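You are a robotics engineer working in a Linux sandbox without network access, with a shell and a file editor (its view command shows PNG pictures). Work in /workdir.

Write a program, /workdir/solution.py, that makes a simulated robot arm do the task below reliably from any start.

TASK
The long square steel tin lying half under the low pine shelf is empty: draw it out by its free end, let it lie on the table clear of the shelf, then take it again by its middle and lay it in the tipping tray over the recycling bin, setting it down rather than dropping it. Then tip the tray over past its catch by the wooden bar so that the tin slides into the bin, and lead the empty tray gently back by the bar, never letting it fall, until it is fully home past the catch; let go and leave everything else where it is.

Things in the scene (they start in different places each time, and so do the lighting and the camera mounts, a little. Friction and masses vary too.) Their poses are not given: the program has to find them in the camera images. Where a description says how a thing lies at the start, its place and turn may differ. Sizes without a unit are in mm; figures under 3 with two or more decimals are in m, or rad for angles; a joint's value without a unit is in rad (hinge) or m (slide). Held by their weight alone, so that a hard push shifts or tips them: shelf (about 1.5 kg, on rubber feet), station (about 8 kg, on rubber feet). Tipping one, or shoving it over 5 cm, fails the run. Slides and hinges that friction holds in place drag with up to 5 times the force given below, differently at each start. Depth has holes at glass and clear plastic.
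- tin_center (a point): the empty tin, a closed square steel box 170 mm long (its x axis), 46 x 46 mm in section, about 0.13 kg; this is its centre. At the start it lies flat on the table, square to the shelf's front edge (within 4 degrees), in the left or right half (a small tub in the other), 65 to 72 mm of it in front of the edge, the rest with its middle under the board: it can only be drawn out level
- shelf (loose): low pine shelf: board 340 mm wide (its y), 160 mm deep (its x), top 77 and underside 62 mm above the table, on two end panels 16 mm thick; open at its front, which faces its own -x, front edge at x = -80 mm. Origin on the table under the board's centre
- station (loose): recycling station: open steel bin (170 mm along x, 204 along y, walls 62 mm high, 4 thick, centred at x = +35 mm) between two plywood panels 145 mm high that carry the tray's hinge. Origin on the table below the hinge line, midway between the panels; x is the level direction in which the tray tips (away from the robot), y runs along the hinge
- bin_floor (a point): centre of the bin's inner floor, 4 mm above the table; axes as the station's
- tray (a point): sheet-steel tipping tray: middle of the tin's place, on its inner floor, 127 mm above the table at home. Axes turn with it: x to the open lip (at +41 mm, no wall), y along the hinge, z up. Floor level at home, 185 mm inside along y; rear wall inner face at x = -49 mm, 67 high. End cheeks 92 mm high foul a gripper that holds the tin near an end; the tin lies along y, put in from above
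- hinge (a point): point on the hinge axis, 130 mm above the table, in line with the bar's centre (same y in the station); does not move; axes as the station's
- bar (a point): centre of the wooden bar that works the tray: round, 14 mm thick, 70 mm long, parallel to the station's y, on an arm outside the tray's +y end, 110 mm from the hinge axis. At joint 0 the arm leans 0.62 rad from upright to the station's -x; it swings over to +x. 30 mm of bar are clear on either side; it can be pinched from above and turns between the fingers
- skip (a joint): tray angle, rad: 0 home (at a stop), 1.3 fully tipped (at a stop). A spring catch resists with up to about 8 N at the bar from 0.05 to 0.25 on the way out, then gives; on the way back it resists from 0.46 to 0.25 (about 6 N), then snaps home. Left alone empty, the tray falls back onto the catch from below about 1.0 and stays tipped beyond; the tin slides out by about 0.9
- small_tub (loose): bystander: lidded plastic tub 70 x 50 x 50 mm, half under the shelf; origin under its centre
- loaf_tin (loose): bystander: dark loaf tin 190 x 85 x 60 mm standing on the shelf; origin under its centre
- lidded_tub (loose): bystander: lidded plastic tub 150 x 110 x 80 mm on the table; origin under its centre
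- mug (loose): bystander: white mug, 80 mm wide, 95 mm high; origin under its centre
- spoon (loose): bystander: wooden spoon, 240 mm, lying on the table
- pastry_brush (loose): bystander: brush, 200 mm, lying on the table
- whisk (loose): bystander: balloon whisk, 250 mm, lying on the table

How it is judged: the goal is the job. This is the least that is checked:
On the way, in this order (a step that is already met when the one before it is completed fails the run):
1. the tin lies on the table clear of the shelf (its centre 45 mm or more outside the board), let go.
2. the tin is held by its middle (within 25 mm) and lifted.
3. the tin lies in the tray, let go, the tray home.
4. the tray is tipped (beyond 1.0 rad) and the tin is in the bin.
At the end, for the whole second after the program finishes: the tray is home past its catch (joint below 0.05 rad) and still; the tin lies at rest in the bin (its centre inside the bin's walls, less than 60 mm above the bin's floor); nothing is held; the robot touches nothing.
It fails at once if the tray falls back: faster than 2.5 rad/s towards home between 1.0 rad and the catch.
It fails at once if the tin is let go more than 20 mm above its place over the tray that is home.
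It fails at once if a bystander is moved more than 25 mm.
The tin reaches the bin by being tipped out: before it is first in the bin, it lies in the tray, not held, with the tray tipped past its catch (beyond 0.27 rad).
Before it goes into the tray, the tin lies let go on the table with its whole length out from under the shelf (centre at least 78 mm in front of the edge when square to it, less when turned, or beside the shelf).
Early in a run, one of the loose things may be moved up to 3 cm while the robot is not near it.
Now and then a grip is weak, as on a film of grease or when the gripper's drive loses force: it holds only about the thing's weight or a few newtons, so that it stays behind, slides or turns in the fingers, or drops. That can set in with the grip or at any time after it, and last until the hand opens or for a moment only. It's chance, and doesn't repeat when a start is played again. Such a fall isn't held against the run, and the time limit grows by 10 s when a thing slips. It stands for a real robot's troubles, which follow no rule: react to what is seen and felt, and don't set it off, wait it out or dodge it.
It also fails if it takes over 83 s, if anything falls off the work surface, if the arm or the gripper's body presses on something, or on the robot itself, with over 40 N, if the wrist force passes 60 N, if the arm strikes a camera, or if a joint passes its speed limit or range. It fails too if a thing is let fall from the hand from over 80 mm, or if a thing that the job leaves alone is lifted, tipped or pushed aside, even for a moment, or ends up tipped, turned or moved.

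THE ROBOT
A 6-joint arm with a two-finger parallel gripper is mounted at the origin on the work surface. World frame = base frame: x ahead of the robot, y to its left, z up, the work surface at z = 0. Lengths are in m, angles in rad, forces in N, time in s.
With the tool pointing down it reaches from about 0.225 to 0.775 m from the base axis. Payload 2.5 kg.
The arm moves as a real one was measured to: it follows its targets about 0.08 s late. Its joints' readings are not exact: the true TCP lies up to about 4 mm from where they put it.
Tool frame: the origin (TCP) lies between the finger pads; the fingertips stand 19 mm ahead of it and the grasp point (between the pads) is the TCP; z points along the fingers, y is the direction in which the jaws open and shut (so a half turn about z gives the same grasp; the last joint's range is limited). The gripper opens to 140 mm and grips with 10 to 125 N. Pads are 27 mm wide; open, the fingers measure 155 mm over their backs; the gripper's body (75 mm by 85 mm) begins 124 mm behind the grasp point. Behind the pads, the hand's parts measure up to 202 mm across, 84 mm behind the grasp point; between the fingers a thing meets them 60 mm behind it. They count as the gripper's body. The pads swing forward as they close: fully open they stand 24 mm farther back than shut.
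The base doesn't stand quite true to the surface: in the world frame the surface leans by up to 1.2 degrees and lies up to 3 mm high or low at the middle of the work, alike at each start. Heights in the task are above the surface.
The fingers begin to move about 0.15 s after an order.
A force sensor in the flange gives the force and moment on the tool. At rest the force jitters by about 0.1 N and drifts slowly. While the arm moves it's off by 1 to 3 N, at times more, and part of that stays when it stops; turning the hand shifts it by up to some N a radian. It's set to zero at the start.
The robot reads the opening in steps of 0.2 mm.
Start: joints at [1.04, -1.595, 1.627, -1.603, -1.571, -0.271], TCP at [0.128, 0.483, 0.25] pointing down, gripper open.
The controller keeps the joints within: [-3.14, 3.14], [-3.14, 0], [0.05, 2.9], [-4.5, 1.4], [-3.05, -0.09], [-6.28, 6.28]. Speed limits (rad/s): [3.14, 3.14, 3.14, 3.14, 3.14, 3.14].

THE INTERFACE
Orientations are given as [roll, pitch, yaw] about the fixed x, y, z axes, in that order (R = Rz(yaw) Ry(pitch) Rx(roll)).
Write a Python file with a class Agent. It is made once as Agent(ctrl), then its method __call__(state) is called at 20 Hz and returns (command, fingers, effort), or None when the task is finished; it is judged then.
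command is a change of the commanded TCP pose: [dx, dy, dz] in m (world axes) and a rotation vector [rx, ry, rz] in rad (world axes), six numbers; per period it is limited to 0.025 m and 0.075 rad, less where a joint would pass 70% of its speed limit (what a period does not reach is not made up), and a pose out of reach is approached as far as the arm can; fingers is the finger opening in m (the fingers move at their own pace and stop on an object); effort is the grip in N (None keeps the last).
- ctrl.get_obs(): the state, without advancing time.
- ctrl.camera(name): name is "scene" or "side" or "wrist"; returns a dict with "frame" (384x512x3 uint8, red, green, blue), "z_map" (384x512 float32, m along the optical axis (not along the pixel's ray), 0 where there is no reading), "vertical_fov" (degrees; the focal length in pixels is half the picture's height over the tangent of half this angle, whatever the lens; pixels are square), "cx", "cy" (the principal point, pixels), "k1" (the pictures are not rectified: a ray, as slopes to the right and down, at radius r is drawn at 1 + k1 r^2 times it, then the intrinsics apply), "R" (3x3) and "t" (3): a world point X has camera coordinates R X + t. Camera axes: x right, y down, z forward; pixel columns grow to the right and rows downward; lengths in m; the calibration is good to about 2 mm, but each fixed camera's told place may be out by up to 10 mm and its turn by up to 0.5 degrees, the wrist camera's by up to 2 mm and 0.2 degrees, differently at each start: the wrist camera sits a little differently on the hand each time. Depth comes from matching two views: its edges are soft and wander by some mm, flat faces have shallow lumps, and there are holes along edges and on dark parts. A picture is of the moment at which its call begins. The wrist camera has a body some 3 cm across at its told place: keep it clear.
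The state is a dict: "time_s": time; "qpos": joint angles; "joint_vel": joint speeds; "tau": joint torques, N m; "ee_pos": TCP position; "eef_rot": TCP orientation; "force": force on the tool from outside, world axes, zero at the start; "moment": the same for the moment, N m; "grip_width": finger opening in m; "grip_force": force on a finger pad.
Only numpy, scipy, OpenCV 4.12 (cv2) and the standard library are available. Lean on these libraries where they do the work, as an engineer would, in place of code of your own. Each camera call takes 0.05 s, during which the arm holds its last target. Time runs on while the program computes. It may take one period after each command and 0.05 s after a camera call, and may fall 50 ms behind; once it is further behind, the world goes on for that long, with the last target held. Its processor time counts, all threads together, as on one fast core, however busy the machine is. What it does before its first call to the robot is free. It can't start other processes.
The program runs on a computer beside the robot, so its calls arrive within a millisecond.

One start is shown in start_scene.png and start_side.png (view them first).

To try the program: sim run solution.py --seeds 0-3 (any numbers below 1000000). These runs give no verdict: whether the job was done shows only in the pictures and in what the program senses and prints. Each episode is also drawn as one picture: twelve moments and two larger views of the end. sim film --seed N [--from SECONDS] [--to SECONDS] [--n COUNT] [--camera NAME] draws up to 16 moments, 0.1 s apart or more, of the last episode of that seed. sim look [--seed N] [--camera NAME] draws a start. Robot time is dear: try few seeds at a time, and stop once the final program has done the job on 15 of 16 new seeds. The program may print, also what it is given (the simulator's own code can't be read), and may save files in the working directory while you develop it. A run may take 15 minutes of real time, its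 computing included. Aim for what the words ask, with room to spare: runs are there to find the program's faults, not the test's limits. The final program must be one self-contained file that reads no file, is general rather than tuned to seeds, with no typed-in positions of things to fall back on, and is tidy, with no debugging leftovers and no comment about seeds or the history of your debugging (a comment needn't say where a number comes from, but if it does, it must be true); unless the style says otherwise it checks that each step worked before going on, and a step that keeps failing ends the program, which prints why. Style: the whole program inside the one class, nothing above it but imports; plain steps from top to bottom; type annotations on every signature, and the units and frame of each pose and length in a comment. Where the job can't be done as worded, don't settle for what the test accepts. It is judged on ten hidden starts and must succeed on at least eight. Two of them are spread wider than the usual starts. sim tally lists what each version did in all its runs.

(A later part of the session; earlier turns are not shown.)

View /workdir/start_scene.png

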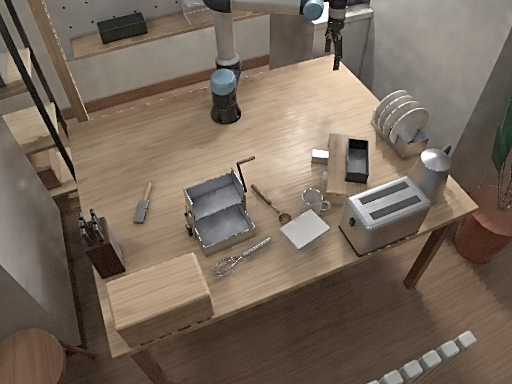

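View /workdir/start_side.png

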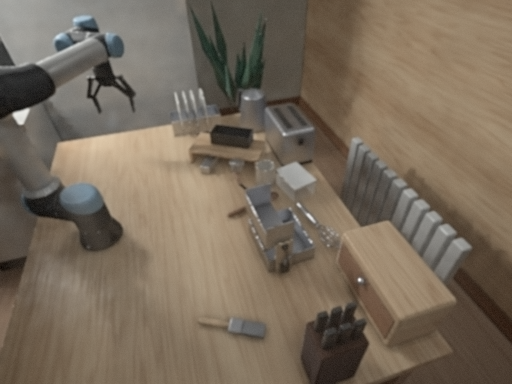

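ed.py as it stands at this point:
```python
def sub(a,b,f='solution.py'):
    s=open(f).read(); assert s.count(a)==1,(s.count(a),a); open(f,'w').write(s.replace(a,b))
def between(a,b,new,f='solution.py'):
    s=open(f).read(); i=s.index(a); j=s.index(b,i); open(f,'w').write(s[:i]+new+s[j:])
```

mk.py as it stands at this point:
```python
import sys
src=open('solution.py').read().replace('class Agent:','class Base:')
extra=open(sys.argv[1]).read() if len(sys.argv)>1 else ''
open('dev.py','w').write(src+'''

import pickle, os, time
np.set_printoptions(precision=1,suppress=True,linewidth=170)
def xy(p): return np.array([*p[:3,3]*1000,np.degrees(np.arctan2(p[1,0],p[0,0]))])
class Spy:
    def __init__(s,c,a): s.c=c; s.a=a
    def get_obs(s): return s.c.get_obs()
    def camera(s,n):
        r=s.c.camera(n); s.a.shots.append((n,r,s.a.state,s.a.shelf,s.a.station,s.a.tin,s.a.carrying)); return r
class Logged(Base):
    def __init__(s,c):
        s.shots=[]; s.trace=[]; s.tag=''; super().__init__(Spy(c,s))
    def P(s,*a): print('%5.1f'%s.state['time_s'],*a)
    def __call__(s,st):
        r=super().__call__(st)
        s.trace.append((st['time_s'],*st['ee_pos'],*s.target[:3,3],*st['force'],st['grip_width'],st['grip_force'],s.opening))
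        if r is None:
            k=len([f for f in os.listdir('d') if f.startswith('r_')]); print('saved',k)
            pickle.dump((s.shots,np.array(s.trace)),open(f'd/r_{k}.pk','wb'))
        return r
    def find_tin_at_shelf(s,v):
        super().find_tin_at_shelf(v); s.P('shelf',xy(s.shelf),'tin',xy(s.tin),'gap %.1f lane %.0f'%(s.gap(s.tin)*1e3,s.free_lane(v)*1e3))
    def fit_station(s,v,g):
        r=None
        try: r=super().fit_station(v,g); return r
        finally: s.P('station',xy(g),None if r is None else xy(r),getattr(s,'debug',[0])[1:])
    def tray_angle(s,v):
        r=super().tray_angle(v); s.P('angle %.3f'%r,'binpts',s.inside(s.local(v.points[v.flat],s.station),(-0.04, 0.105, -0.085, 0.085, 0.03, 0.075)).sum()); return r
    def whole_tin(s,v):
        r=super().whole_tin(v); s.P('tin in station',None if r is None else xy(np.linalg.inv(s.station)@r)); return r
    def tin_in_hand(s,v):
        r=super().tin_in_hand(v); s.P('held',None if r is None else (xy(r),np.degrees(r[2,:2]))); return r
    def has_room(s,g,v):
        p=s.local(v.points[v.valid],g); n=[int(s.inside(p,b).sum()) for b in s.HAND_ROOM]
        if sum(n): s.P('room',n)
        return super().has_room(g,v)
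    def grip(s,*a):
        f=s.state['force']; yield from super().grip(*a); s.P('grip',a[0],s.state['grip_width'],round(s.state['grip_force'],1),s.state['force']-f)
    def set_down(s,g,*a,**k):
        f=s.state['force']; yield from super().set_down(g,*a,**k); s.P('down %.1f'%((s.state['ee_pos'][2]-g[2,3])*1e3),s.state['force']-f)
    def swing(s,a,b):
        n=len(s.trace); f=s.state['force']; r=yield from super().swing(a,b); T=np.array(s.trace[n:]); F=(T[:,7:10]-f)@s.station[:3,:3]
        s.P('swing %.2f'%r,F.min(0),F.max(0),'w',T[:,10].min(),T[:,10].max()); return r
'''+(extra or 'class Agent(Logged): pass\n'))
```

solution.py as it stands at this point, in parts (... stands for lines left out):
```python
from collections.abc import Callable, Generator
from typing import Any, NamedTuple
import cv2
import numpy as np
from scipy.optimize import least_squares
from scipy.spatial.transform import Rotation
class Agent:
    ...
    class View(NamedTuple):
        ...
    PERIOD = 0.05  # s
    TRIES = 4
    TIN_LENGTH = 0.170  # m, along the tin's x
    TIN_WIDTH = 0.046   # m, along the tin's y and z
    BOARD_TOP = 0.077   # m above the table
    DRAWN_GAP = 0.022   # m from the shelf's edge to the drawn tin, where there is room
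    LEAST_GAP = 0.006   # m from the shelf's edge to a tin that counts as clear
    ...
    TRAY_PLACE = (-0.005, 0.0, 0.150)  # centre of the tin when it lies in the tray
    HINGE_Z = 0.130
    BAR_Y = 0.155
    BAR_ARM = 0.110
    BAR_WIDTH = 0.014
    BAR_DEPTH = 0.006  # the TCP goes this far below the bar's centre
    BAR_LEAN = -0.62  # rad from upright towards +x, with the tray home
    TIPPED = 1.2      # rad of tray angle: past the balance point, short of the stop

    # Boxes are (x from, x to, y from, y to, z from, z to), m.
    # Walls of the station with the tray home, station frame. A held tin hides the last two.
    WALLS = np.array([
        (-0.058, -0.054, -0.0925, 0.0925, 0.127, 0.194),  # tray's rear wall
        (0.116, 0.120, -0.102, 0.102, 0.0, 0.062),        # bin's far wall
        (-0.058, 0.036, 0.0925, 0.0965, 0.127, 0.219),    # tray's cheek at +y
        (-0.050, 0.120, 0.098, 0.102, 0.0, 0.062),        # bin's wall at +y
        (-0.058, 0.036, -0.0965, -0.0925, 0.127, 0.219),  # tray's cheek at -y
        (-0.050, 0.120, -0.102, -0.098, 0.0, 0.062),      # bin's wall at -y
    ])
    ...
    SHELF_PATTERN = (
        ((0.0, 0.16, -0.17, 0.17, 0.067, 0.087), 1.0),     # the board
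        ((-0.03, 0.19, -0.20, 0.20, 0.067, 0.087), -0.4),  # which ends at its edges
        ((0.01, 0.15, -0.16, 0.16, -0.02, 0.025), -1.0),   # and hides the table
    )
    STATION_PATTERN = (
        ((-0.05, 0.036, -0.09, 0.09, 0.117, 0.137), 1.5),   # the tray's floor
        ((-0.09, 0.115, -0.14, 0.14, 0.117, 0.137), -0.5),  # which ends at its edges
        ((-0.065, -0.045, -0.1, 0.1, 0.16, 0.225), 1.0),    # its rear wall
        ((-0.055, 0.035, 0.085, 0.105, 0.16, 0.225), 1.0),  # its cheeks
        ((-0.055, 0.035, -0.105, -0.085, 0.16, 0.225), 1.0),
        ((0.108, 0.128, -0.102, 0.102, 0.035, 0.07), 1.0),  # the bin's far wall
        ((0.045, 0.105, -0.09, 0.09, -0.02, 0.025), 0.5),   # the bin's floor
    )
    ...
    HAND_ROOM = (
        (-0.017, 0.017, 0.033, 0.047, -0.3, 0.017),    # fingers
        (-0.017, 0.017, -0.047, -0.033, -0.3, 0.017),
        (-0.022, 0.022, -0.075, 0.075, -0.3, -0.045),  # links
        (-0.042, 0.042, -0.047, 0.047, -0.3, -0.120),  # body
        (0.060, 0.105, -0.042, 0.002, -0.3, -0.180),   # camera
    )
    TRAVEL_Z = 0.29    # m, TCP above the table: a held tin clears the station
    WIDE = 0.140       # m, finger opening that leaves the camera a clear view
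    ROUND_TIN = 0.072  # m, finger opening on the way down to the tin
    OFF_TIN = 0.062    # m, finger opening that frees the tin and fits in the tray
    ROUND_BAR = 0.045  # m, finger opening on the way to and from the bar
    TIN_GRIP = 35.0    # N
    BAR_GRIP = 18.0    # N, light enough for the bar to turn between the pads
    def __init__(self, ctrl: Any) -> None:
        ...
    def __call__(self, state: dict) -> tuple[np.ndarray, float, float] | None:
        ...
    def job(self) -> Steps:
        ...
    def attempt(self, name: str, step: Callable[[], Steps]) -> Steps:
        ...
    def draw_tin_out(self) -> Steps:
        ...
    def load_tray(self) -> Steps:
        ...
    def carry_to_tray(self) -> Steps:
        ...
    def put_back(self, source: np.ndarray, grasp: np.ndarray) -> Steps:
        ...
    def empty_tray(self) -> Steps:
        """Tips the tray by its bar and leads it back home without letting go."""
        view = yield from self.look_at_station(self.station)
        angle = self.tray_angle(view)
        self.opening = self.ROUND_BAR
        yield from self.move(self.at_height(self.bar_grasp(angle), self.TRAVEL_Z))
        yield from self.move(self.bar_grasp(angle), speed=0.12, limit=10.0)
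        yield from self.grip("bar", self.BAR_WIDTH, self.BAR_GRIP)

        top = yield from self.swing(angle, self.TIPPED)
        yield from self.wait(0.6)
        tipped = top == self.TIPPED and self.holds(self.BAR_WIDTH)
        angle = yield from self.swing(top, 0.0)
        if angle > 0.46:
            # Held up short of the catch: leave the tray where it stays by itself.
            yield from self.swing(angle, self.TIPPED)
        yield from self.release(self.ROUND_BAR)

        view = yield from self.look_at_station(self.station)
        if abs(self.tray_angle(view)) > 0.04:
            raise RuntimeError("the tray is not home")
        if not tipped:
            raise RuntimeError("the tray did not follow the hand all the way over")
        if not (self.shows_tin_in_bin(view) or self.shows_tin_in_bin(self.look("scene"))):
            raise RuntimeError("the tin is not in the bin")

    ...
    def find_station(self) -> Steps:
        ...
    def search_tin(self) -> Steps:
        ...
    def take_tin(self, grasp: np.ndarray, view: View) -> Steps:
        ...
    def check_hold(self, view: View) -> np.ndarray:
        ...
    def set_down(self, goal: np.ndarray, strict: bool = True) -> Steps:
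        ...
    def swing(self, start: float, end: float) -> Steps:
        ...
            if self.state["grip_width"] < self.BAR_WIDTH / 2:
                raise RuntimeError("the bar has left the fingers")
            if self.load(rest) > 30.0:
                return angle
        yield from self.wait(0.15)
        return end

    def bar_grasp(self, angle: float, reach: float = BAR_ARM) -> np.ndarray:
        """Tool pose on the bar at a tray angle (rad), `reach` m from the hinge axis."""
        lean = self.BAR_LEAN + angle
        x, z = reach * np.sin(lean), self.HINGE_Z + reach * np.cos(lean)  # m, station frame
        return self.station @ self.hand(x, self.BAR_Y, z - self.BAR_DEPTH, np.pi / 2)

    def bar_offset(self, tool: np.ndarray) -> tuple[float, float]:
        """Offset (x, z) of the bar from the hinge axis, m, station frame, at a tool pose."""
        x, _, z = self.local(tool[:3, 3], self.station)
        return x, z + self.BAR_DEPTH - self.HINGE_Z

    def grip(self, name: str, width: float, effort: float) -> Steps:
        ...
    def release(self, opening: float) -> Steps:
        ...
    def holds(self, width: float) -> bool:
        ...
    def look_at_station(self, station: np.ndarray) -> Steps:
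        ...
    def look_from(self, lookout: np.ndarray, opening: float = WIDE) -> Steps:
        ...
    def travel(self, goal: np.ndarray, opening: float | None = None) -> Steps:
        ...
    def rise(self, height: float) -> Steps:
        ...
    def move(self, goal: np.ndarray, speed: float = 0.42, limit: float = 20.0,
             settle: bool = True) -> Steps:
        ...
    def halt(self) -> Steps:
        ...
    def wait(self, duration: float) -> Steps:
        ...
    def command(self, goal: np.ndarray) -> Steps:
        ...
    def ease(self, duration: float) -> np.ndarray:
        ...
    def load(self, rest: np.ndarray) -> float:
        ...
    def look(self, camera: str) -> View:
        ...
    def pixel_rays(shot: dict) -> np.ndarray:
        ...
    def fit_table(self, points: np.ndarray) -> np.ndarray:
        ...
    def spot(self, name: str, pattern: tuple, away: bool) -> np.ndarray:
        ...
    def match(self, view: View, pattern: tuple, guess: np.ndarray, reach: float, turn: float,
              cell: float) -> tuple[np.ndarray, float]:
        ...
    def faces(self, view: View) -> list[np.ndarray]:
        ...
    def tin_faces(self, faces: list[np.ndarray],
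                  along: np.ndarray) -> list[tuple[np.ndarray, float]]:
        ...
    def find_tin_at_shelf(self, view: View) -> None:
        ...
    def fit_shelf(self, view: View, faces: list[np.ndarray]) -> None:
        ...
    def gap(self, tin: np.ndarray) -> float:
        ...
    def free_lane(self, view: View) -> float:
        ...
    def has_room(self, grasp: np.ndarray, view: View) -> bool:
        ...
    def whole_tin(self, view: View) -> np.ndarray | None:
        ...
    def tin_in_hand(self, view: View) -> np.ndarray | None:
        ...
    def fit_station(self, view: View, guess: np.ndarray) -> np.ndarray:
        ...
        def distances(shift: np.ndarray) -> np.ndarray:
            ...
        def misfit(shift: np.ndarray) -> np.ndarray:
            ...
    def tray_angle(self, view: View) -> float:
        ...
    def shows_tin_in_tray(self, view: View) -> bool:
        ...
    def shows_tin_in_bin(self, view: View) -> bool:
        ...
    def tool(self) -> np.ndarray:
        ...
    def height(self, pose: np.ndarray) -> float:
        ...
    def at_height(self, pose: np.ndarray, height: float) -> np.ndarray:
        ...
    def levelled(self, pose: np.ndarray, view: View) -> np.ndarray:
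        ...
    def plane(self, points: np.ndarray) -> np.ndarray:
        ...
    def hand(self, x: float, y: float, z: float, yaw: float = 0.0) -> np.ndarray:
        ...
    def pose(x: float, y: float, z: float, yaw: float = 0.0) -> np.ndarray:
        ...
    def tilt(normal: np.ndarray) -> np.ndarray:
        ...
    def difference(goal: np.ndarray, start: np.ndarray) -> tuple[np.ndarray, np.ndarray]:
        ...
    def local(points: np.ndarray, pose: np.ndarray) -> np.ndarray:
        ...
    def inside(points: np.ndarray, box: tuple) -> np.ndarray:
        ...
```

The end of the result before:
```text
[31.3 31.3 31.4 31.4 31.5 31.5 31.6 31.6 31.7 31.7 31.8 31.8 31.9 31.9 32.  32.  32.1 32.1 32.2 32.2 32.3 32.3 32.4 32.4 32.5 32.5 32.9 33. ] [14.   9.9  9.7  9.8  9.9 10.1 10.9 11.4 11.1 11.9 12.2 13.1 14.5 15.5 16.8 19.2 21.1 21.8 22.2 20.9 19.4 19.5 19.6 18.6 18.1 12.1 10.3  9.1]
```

```bash
cd /workdir; python3 - <<'E'
from ed import *
between('        angle = self.tray_angle(view)\n        self.opening','        yield from self.release(self.ROUND_BAR)','''        # Aiming a little beyond the bar keeps the closing fingers from forcing it on its stop.
        angle = min(self.tray_angle(view) + 0.025, self.TIPPED + 0.05)
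        self.opening = self.ROUND_BAR
        yield from self.move(self.at_height(self.bar_grasp(angle), self.TRAVEL_Z))
        yield from self.move(self.bar_grasp(angle), speed=0.12, limit=10.0)
        unloaded = self.state["force"]
        yield from self.grip("bar", self.BAR_WIDTH, self.BAR_GRIP)

        angle = yield from self.swing(angle, self.TIPPED, unloaded)
        yield from self.wait(0.6)
        tipped = angle > 1.1 and self.holds(self.BAR_WIDTH)
        angle = yield from self.swing(angle, 0.035, unloaded)
        if angle > self.ON_CATCH:
            # Held up short of the catch: the tray is left where it stays by itself.
            yield from self.swing(angle, self.TIPPED, unloaded)
        else:
            # The last bit is felt out, up to the stop.
            yield from self.swing(angle, angle - 0.07, unloaded, rate=0.07, limit=6.0)
''')
between('    def swing(','    def bar_grasp(','''    def swing(self, start: float, end: float, unloaded: np.ndarray, rate: float = 0.55,
              limit: float = 28.0) -> Steps:
        """Leads the held bar between two tray angles (rad) at up to `rate` rad/s.

        Stops early if it meets `limit` N, and returns the angle it got to. `unloaded` is the
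        force reading with the hand free (world frame).
        """
        rest = self.state["force"]
        x, _, z = self.local(self.target[:3, 3], self.station)  # m, station frame
        reach = np.hypot(x, z + self.BAR_DEPTH - self.HINGE_Z)  # m from the hinge axis
        for share in self.ease(max(1.5 * abs(end - start) / rate, 0.3)):
            angle = start + share * (end - start)
            lean = self.BAR_LEAN + angle
            # Giving way along the arm keeps the hand from levering at the station.
            outward = self.station[:3, :3] @ (np.sin(lean), 0.0, np.cos(lean))
            push = (self.state["force"] - unloaded) @ outward  # N
            reach += 2.5e-5 * (push - np.clip(push, -2.0, 2.0))
            reach = np.clip(reach, self.BAR_ARM - 0.008, self.BAR_ARM + 0.008)
            yield from self.command(self.bar_grasp(angle, reach))
            if self.state["grip_width"] < self.BAR_WIDTH / 2:
                raise RuntimeError("the bar has left the fingers")
            if self.load(rest) > limit:
                yield from self.halt()
                return angle
        yield from self.wait(0.15)
        return end

''')
between('    def bar_offset(','    def grip(','')
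sub("    TIPPED = 1.2 ","    ON_CATCH = 0.46   # rad of tray angle at which the returning tray meets its catch\n    TIPPED = 1.2 ")
sub('''    def swing(s,a,b):
        n=len(s.trace); f=s.state['force']; r=yield from super().swing(a,b);''','''    def swing(s,a,b,f,**k):
        n=len(s.trace); r=yield from super().swing(a,b,f,**k);''','mk.py')
sub("'swing %.2f'","'swing %.3f'",'mk.py')
E
python3 mk.py; sim run dev.py --seeds 1-6
```

```text
seed 1: ran (43.76 s, 1.16 s of it while the program computed)
  peaks (forces smoothed over 0.04 s; joint_speed as a share of its limit): {'wrist_N': 15.37, 'joint_speed': 0.42}
  printed:
      3.2 shelf [426.8 228.9  -9.6  66.9] tin [364.9 273.6  11.9  65.4] gap -102.2 lane inf
      4.7 shelf [427.2 229.6  -9.5  66.6] tin [364.7 275.1  11.9  65.8] gap -102.0 lane inf
      7.3 grip tin 0.04508 35.8 [ 0.5 -0.3  3. ]
     10.2 down -0.9 [ 0.5 -0.8  2.8]
     12.2 shelf [426.9 229.1  -9.8  66.7] tin [315.7 160.   12.8  64.6] gap 21.9 lane inf
     14.9 station [ 538.7 -255.1   -1.7    4.6] [ 539.2 -251.3   -1.7    5.8] (array([254, 266, 323,  73, 818, 159]), 2093)
     14.9 angle 0.005 binpts 0
     14.9 tin in station None
     17.0 tin in station [-181.   430.9   21.8   58.3]
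     19.7 grip tin 0.04508 36.1 [-0.4  0.   3.6]
     21.1 held (array([0. , 0.2, 4.1, 0.2]), array([0.1, 0. ]))
     23.4 held (array([-0.4,  0. ,  4.2,  0.2]), array([ 0.1, -0. ]))
     24.5 held (array([-0.3,  0.1,  4.2,  0.2]), array([0.1, 0. ]))
     24.5 station [ 539.2 -251.3   -1.7    5.8] [ 538.9 -251.    -2.2    6.1] (array([ 783, 1551,  479,  145,    0,   83]), 3641)
     27.9 down -0.5 [-0.1 -0.3  1.8]
     29.7 station [ 539.4 -255.    -1.6    7.4] [ 539.1 -251.3   -1.7    5.8] (array([267, 248, 303,  87, 767, 157]), 2099)
     29.7 angle 0.004 binpts 0
     29.7 tin in station [ -5.4  -0.4 149.6  91.5]
     30.2 angle 0.003 binpts 0
     32.7 grip bar 0.01288 19.6 [-9.6  1.   8.3]
     36.1 swing 1.200 [-15.2  -1.9  -0.1] [-1.2  2.8  8.6] w 0.01288 0.01288
     40.0 swing 0.035 [-2.  -1.9 -2.3] [9.2 1.9 6.9] w 0.01288 0.01288
     40.6 swing 0.020 [4.1 0.6 1.3] [9.2 2.4 9. ] w 0.01288 0.01288
     42.4 angle 0.004 binpts 3014
    Done: the tin is in the bin and the tray is home.
    saved 3
seed 2: ran (43.47 s, 1.12 s of it while the program computed)
  peaks (forces smoothed over 0.04 s; joint_speed as a share of its limit): {'wrist_N': 18.0, 'joint_speed': 0.56}
  printed:
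      3.3 shelf [482.8 171.5  -8.7  57.5] tin [451.4 212.8  13.2  56.6] gap -103.2 lane inf
      4.7 shelf [483.  171.9  -8.5  57.4] tin [451.1 212.5  13.4  55.4] gap -102.6 lane inf
      7.3 grip tin 0.04508 35.9 [-0.7  0.1  3.3]
     10.2 down -0.8 [ 0.5 -0.6  1.9]
     12.2 shelf [482.9 171.6  -8.7  57.5] tin [381.4 109.2  13.8  56.5] gap 21.9 lane inf
     14.6 station [ 515.1 -295.9   -2.7   12.3] [ 512.  -289.    -2.9   11. ] (array([186, 269, 335,  80, 790, 157]), 2023)
     14.6 angle 0.005 binpts 0
     14.6 tin in station None
     16.4 tin in station [-52.2 414.8  22.2  46.3]
     19.2 grip tin 0.04508 35.9 [-0.4  0.1  3.1]
     20.6 held (array([-0.4,  1.5,  4. ,  0.1]), array([ 0.1, -0.3]))
     22.9 held (array([-0.3,  1.8,  4. , -0.5]), array([ 0.1, -0.3]))
     24.0 held (array([-0.1,  1. ,  4. ,  0.7]), array([ 0.1, -0.3]))
     24.0 station [ 512.  -289.    -2.9   11. ] [ 512.2 -289.    -2.9   11.2] (array([ 776, 1583,  428,  125,    0,   34]), 3666)
     27.4 down -0.4 [-0.7 -0.7  1.1]
     29.2 station [ 513.  -292.9   -2.7   12.4] [ 512.  -289.2   -2.7   11. ] (array([269, 248, 305,  80, 752, 161]), 2080)
     29.2 angle 0.006 binpts 0
     29.2 tin in station [ -5.4   0.2 149.6  90.5]
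     29.7 angle 0.009 binpts 0
     32.2 grip bar 0.01288 20.1 [-11.8   0.3  12.3]
     35.6 swing 1.200 [-14.4  -2.8  -2.3] [-1.2  2.4 12.4] w 0.01288 0.01288
     39.5 swing 0.035 [-1.8 -3.2 -2.2] [7.4 2.3 9.2] w 0.01288 0.01288
     40.3 swing 0.007 [ 0.1 -0.9 -0.2] [4.4 1.3 6.4] w 0.01288 0.01288
     42.1 angle 0.007 binpts 2771
    Done: the tin is in the bin and the tray is home.
    saved 4
seed 3: ran (44.2 s, 1.3 s of it while the program computed)
  peaks (forces smoothed over 0.04 s; joint_speed as a share of its limit): {'wrist_N': 16.44, 'joint_speed': 0.43}
  printed:
      3.0 shelf [494.3 265.8  -8.   52.4] tin [548.5 247.5  16.1  52.1] gap -103.5 lane inf
      4.5 shelf [494.8 266.4  -7.9  52.5] tin [549.7 248.4  16.2  51.9] gap -104.3 lane inf
      7.0 grip tin 0.04508 36.3 [ 0.1 -0.4  2.3]
      9.9 down -0.9 [ 0.6 -0.   2.6]
     11.9 shelf [494.6 266.1  -8.1  52.2] tin [471.2 146.5  16.5  52.8] gap 23.7 lane inf
     14.9 station [ 568.7 -343.1    0.5   -0.5] [ 570.3 -335.7    0.5    1.9] (array([257, 267, 315,  77, 845, 150]), 2100)
     14.9 angle 0.004 binpts 0
     14.9 tin in station None
     17.1 tin in station [-84.3 485.2  22.9  50.5]
     19.9 grip tin 0.04508 36.6 [0.2 0.  2.3]
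     21.2 held (array([ 0.2,  1.7,  4.1, -0.8]), array([ 0.1, -0. ]))
     23.8 held (array([ 0.6,  1.4,  4.1, -0.3]), array([ 0.1, -0.1]))
     24.9 held (array([ 0.2,  1.7,  4.2, -0.6]), array([ 0.1, -0. ]))
     24.9 station [ 570.3 -335.7    0.5    1.9] [ 570.5 -335.6    0.     1.8] (array([ 744, 1548,  500,  119,    0,   16]), 3546)
     28.3 down -0.4 [-0.5 -0.3  1.4]
     30.1 station [ 570.7 -339.6    0.6    3.1] [ 570.4 -335.8    0.5    2. ] (array([287, 249, 308,  71, 756, 160]), 2089)
     30.1 angle 0.013 binpts 0
     30.1 tin in station [ -7.2  -0.8 149.7  89.3]
     30.6 angle 0.010 binpts 0
     33.1 grip bar 0.01288 19.9 [-10.3   2.7  10.7]
     36.5 swing 1.200 [-14.3  -2.2  -0.1] [-0.4  2.9 10.8] w 0.01288 0.01288
     40.4 swing 0.035 [-1.7 -2.6 -1.7] [10.   2.2  7.6] w 0.01288 0.01288
     41.0 swing 0.017 [0.6 0.7 0.1] [6.  2.1 5.3] w 0.01288 0.01288
     42.9 angle 0.008 binpts 2792
    Done: the tin is in the bin and the tray is home.
    saved 5
seed 4: ran (43.83 s, 0.98 s of it while the program computed)
  peaks (forces smoothed over 0.04 s; joint_speed as a share of its limit): {'wrist_N': 13.52, 'joint_speed': 0.4}
  printed:
      2.9 shelf [512.2 237.3  -9.4  52.6] tin [483.9 285.3  12.5  51.3] gap -106.4 lane inf
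      4.4 shelf [512.8 238.1  -9.2  52.5] tin [483.1 287.   12.6  53.4] gap -106.1 lane inf
      7.0 grip tin 0.04508 36.7 [ 0.3 -0.2  2.4]
      9.9 down -0.9 [ 0.4 -0.6  1.2]
     11.9 shelf [512.5 237.7  -9.5  52.9] tin [407.6 183.4  13.   53.5] gap 21.5 lane inf
     14.7 station [ 564.1 -266.2   -2.3  -10.7] [ 563.8 -259.1   -2.4   -9.4] (array([ 230,  368,  356,   98, 1057,  180]), 2602)
     14.7 angle 0.007 binpts 0
     14.7 tin in station None
     16.8 tin in station [-226.3  409.5   22.6   63.3]
     19.5 grip tin 0.04508 36.6 [ 0.3 -0.2  3.4]
     20.9 held (array([0.3, 0.8, 4.3, 0.7]), array([ 0.1, -0.2]))
     23.1 held (array([-0.2,  1.1,  4.3,  0.6]), array([ 0.1, -0.2]))
     24.2 held (array([0.2, 0.9, 4.4, 0.5]), array([ 0.1, -0.2]))
     24.2 station [ 563.8 -259.1   -2.4   -9.4] [ 563.8 -259.1   -2.9   -9.3] (array([ 771, 1531,  490,  137,    0,    1]), 3577)
     27.7 down -0.6 [ 0.1 -0.2  1.8]
     29.5 station [ 563.  -263.    -2.2  -10.6] [ 564.  -259.1   -2.2   -9.5] (array([272, 244, 310,  79, 709, 158]), 2059)
     29.5 angle 0.009 binpts 0
     29.5 tin in station [ -5.2  -1.2 149.6  90.2]
     29.9 angle 0.008 binpts 0
     32.5 grip bar 0.01288 20.2 [-7.2  1.9  6.4]
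     35.8 swing 1.200 [-13.5  -1.2  -0.9] [0.1 1.1 6.5] w 0.01288 0.01288
     39.8 swing 0.035 [-2.3 -1.  -3. ] [7.6 2.  5.7] w 0.01288 0.01288
     40.7 swing 0.000 [ 0.4  0.6 -0.4] [5.6 1.6 4.2] w 0.01288 0.01288
     42.5 angle 0.009 binpts 2800
    Done: the tin is in the bin and the tray is home.
    saved 2
seed 5: ran (43.94 s, 0.34 s of it while the program computed)
  peaks (forces smoothed over 0.04 s; joint_speed as a share of its limit): {'wrist_N': 20.65, 'joint_speed': 0.47}
  printed:
      2.9 shelf [513.  173.8  -8.   55. ] tin [468.9 225.8  13.5  57.3] gap -103.0 lane inf
      4.3 shelf [513.3 174.2  -7.9  54.6] tin [469.1 228.5  13.6  56.9] gap -104.5 lane inf
      6.9 grip tin 0.04508 36.7 [ 0.7 -0.1  3.3]
      9.8 down -0.8 [0.4 0.1 2.5]
     11.8 shelf [512.8 173.6  -8.1  54.8] tin [401.7 120.1  14.1  57. ] gap 22.1 lane inf
     14.5 station [ 423.7 -391.8   -3.1    4.6] [ 423.1 -384.8   -3.2    4.1] (array([246, 271, 285,  76, 836, 155]), 2112)
     14.5 angle 0.007 binpts 0
     14.5 tin in station None
     16.7 tin in station [ 15.  504.7  22.5  52.9]
     19.3 grip tin 0.04508 36.3 [-0.3 -0.2  3.1]
     20.7 held (array([-0.5,  1.8,  4.4,  0.5]), array([ 0.1, -0.3]))
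     23.4 held (array([-0.5,  1.5,  4.4,  0.9]), array([ 0.2, -0.3]))
     24.5 held (array([-0.3,  1.6,  4.5,  0.6]), array([ 0.1, -0.3]))
     24.5 station [ 423.1 -384.8   -3.2    4.1] [ 423.1 -385.    -3.3    4.1] (array([ 778, 1530,  481,  166,    0,    1]), 3661)
     28.0 down -0.7 [-0.4 -0.2  1. ]
     29.8 station [ 423.5 -388.9   -3.     5.4] [ 422.8 -385.    -3.1    4.1] (array([272, 243, 301,  69, 701, 149]), 2015)
     29.8 angle 0.008 binpts 0
     29.8 tin in station [ -5.3  -0.1 149.6  90.4]
     30.3 angle 0.008 binpts 0
     32.8 grip bar 0.01288 20.0 [-13.8   3.3  13.9]
     36.2 swing 1.200 [-14.2  -2.5  -2.2] [-0.8  4.1 14. ] w 0.01288 0.01288
     40.1 swing 0.035 [-2.  -3.5 -1.2] [8.4 2.6 8.4] w 0.01288 0.01288
     40.8 swing 0.017 [ 0.5 -0.2  1.2] [4.8 2.1 7.2] w 0.01288 0.01288
     42.6 angle 0.006 binpts 2795
    Done: the tin is in the bin and the tray is home.
    saved 6
seed 6: ran (43.81 s, 0.61 s of it while the program computed)
  peaks (forces smoothed over 0.04 s; joint_speed as a share of its limit): {'wrist_N': 13.74, 'joint_speed': 0.44}
  printed:
      2.8 shelf [562.4 288.1  -8.1  50.7] tin [617.1 269.1  16.   49.4] gap -105.4 lane inf
      4.2 shelf [562.8 288.6  -7.6  51.1] tin [617.1 267.9  16.5  48. ] gap -104.0 lane inf
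      6.8 grip tin 0.04508 36.3 [ 0.4 -0.3  1.8]
      9.7 down -0.8 [ 1.  -0.9  1.9]
     11.7 shelf [562.4 288.2  -7.9  50.7] tin [534.7 174.2  16.5  49.2] gap 20.3 lane inf
     14.4 station [ 615.6 -324.4   -0.    -0.5] [ 614.8 -318.9   -0.1    0.3] (array([232, 263, 280,  86, 802, 153]), 2020)
     14.4 angle 0.000 binpts 0
     14.4 tin in station None
     16.6 tin in station [-78.6 491.5  23.7  48.9]
     19.3 grip tin 0.04508 37.1 [0.3 0.1 2.3]
     20.7 held (array([0.5, 1.2, 3.3, 0.6]), array([ 0.1, -0.2]))
     23.3 held (array([ 0.2,  2.1,  3.3, -0.4]), array([ 0.1, -0.2]))
     24.4 held (array([0.5, 1.6, 3.3, 0.1]), array([ 0.1, -0.2]))
     24.4 station [ 614.8 -318.9   -0.1    0.3] [ 615.2 -318.1   -0.5    0.9] (array([ 788, 1559,  483,  150,    0,   40]), 3689)
     27.7 down 0.5 [0.5 0.2 1.5]
     29.5 station [ 615.1 -322.1   -0.    -0.4] [ 615.  -318.9   -0.1    0.5] (array([273, 240, 295,  78, 771, 158]), 2074)
     29.5 angle 0.008 binpts 0
     29.5 tin in station [ -5.5  -0.1 150.2  90.6]
     29.9 angle 0.007 binpts 0
     32.5 grip bar 0.01288 20.2 [-9.1  1.2  9.7]
     35.8 swing 1.200 [-13.6  -1.9  -0.9] [-0.8  1.2  9.8] w 0.01288 0.01288
     39.8 swing 0.035 [-2.  -2.6 -1.4] [8.7 0.8 7.5] w 0.01288 0.01288
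     40.7 swing 0.000 [ 0.  -0.9  0.7] [5.4 0.6 5.9] w 0.01288 0.01288
     42.5 angle 0.007 binpts 2789
    Done: the tin is in the bin and the tray is home.
    saved 7
seed 1 drawn, picture: /workdir/pics/film_16_1.png
seed 2 drawn, picture: /workdir/pics/film_16_2.png
seed 3 drawn, picture: /workdir/pics/film_16_3.png
seed 4 drawn, picture: /workdir/pics/film_16_4.png
seed 5 drawn, picture: /workdir/pics/film_16_5.png
seed 6 drawn, picture: /workdir/pics/film_16_6.png
6 run
```

```bash
cd /workdir; python3 - <<'E'
from ed import *
sub('''        # Aiming a little beyond the bar keeps the closing fingers from forcing it on its stop.
        angle = min(self.tray_angle(view) + 0.025, self.TIPPED + 0.05)
''','''        angle = self.tray_angle(view)
''')
E
cat > inj.sh <<'E'
# usage: inj.sh name seed nth_grip delay duration width
cat > x_$1.txt <<F
class Agent(Logged):
    n=0; t0=None
    def grip(s,*a):
        yield from super().grip(*a); s.n+=1
        if s.n==$3: s.t0=s.state['time_s']+$4
    def __call__(s,st):
        r=super().__call__(st)
        if r is not None and s.t0 and s.t0<=st['time_s']<s.t0+$5 and r[1]==0: return r[0],$6,r[2]
        return r
F
python3 mk.py x_$1.txt; mv dev.py dev_$1.py; sim run dev_$1.py --seeds $2 > o_$1.txt
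E
bash inj.sh a 7 2 2.6 0.15 0.055; bash inj.sh b 8 2 4.3 0.15 0.055; bash inj.sh c 9 1 1.0 0.5 0.055;  cat o_a.txt o_b.txt o_c.txt | cut -c1-150
```

```text
seed 7: ran (14.24 s, 0.49 s of it while the program computed)
  peaks (forces smoothed over 0.04 s; joint_speed as a share of its limit): {'wrist_N': 1.49, 'joint_speed': 0.27}
  printed:
      2.6 shelf [524.1 290.7  -9.4  56.1] tin [594.2 269.   15.1  57.6] gap -106.4 lane 57
      4.1 shelf [524.4 291.1  -9.1  56.2] tin [595.8 268.6  15.4  56.2] gap -105.8 lane 56
    4.1 s, trying to draw the tin out: there is no room in front of the shelf
      5.7 shelf [531.7 285.7  -9.2  56. ] tin [594.6 269.2  15.1  57.8] gap -106.9 lane 56
      7.1 shelf [531.9 286.   -8.9  56.2] tin [595.2 268.6  15.4  56. ] gap -105.7 lane 57
    7.1 s, trying to draw the tin out: there is no room in front of the shelf
      8.6 shelf [531.7 285.6  -9.2  56. ] tin [595.7 268.8  15.1  55.1] gap -107.0 lane 66
      9.9 shelf [531.8 285.9  -8.9  56.4] tin [595.9 269.   15.4  56.3] gap -106.3 lane 56
    9.9 s, trying to draw the tin out: there is no room in front of the shelf
     11.4 shelf [531.6 285.5  -9.2  56. ] tin [595.1 269.1  15.1  57.6] gap -107.3 lane 55
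     12.8 shelf [531.8 285.9  -8.9  56.4] tin [594.5 268.8  15.3  57.5] gap -105.7 lane 54
    12.8 s, trying to draw the tin out: there is no room in front of the shelf
    Stopped: could not draw the tin out in 4 tries.
    saved 8
seed 7 drawn, picture: /workdir/pics/film_17_7.png
1 run
seed 8: ran (38.59 s, 0.39 s of it while the program computed)
  peaks (forces smoothed over 0.04 s; joint_speed as a share of its limit): {'wrist_N': 14.2, 'joint_speed': 0.46}
  printed:
      2.5 shelf [423.7 218.3 -10.3  56. ] tin [474.9 205.9  13.7  56.5] gap -103.5 lane inf
      4.0 shelf [424.2 219.  -10.2  56.1] tin [476.2 207.9  13.8  56.4] gap -104.8 lane inf
      6.4 grip tin 0.04508 35.7 [-0.1  0.6  3.5]
      9.3 down -0.8 [ 0.5 -0.3  1.9]
     11.3 shelf [423.9 218.5 -10.5  56. ] tin [406.1 101.2  14.3  57.5] gap 21.7 lane inf
     13.5 station [ 578.2 -154.2   -2.9   -5.6] [ 577.2 -149.8   -3.    -4.3] (array([358, 258, 323,  76, 856, 172]), 2260)
     13.5 angle 0.009 binpts 0
     13.5 tin in station None
     15.2 tin in station [-189.6  236.2   22.4   62.1]
     17.9 grip tin 0.04508 36.4 [0.4 0.  3.1]
     19.3 held (array([0. , 0.5, 3.4, 0.1]), array([ 0.1, -0.2]))
     20.7 held (array([ 0.1,  1.1,  3.4, -0.4]), array([ 0.1, -0.2]))
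     21.8 held (array([-0. ,  0.7,  3.5,  0.1]), array([ 0.1, -0.1]))
     21.8 station [ 577.2 -149.8   -3.    -4.3] [ 577.3 -149.2   -3.5   -4.2] (array([ 755, 1547,  482,  150,    0,   55]), 3687)
    22.6 s, trying to lay the tin in the tray: the tin has slipped from the fingers
     24.3 station [ 580.9 -153.6   -2.9   -5.5] [ 577.2 -149.9   -3.    -4.4] (array([288, 264, 302,  86, 801, 156]), 2285)
     24.3 angle 0.009 binpts 0
     24.3 tin in station [-24.1   2.4 149.9  88.9]
     24.8 angle 0.009 binpts 0
     27.3 grip bar 0.01288 19.6 [-7.2  1.1  5.9]
     30.7 swing 1.200 [-14.7  -1.   -0. ] [-0.5  1.5  7.8] w 0.01288 0.01288
     34.7 swing 0.035 [-1.4 -1.9 -1.8] [8.6 0.9 8.5] w 0.01288 0.01288
     35.4 swing 0.010 [ 1.1 -0.3  0.9] [7.1 0.6 5.8] w 0.01288 0.01288
     37.2 angle 0.009 binpts 3220
    Done: the tin is in the bin and the tray is home.
    saved 9
seed 8 drawn, picture: /workdir/pics/film_18_8.png
1 run
seed 9: ran (50.23 s, 0.38 s of it while the program computed)
  peaks (forces smoothed over 0.04 s; joint_speed as a share of its limit): {'wrist_N': 15.6, 'joint_speed': 0.39}
  printed:
      2.6 shelf [431.7 211.5  -8.9  52.5] tin [394.5 266.4  12.7  51.9] gap -106.1 lane inf
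      4.0 shelf [432.1 212.   -8.6  52.3] tin [395.2 266.4  13.   51.7] gap -105.7 lane inf
      6.5 grip tin 0.04508 36.4 [-0.1 -0.2  3.3]
    8.2 s, trying to draw the tin out: the tin has slipped from the fingers
     10.8 shelf [424.1 217.2  -9.1  52.6] tin [363.5 221.8  12.9  53.1] gap -52.0 lane inf
     12.2 shelf [423.8 216.9  -9.2  52.8] tin [363.2 222.2  12.7  53. ] gap -52.6 lane inf
     14.6 grip tin 0.04531 35.3 [0.4 0.1 3.9]
     16.8 down -0.2 [ 0.2 -0.   2.4]
     18.8 shelf [424.2 217.4  -9.1  52.6] tin [319.1 161.3  13.   54.8] gap 22.7 lane inf
     21.4 station [ 603.1 -209.5   -0.8   -8.1] [ 601.7 -203.1   -0.9   -6.9] (array([224, 272, 313,  80, 807, 157]), 2050)
     21.4 angle 0.013 binpts 0
     21.4 tin in station None
     23.5 tin in station [-324.   326.3   21.1   61.7]
     26.2 grip tin 0.04508 36.1 [ 0.3 -0.4  3.1]
     27.6 held (array([-0.4,  1.4,  4.1,  1.1]), array([0.1, 0.1]))
     29.5 held (array([-0.8,  1.6,  4.1,  1. ]), array([0.1, 0.1]))
     30.6 held (array([-0.8,  1.9,  4.2, -0.2]), array([0.1, 0.1]))
     30.6 station [ 601.7 -203.1   -0.9   -6.9] [ 601.6 -203.2   -1.3   -7.1] (array([ 793, 1552,  467,  153,    0,    1]), 3614)
     34.1 down -0.5 [-0.2  0.1  1.1]
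     35.9 station [ 601.2 -207.1   -0.8   -5.8] [ 601.8 -203.2   -0.9   -7. ] (array([265, 251, 304,  72, 762, 150]), 2095)
     35.9 angle 0.006 binpts 0
     35.9 tin in station [ -5.2   0.9 149.6  90.1]
     36.3 angle 0.009 binpts 0
     38.9 grip bar 0.01288 19.4 [-11.5   2.3   9.8]
     42.3 swing 1.200 [-13.6  -1.4  -1.1] [-1.4  0.8 10. ] w 0.01288 0.01288
     46.2 swing 0.035 [-2.7 -1.2 -1.4] [8.4 1.1 8.3] w 0.01288 0.01288
     47.1 swing 0.003 [0.6 0.  0.5] [5.8 0.9 6.1] w 0.01288 0.01288
     48.9 angle 0.009 binpts 2812
    Done: the tin is in the bin and the tray is home.
    saved 10
seed 9 drawn, picture: /workdir/pics/film_19_9.png
1 run
```

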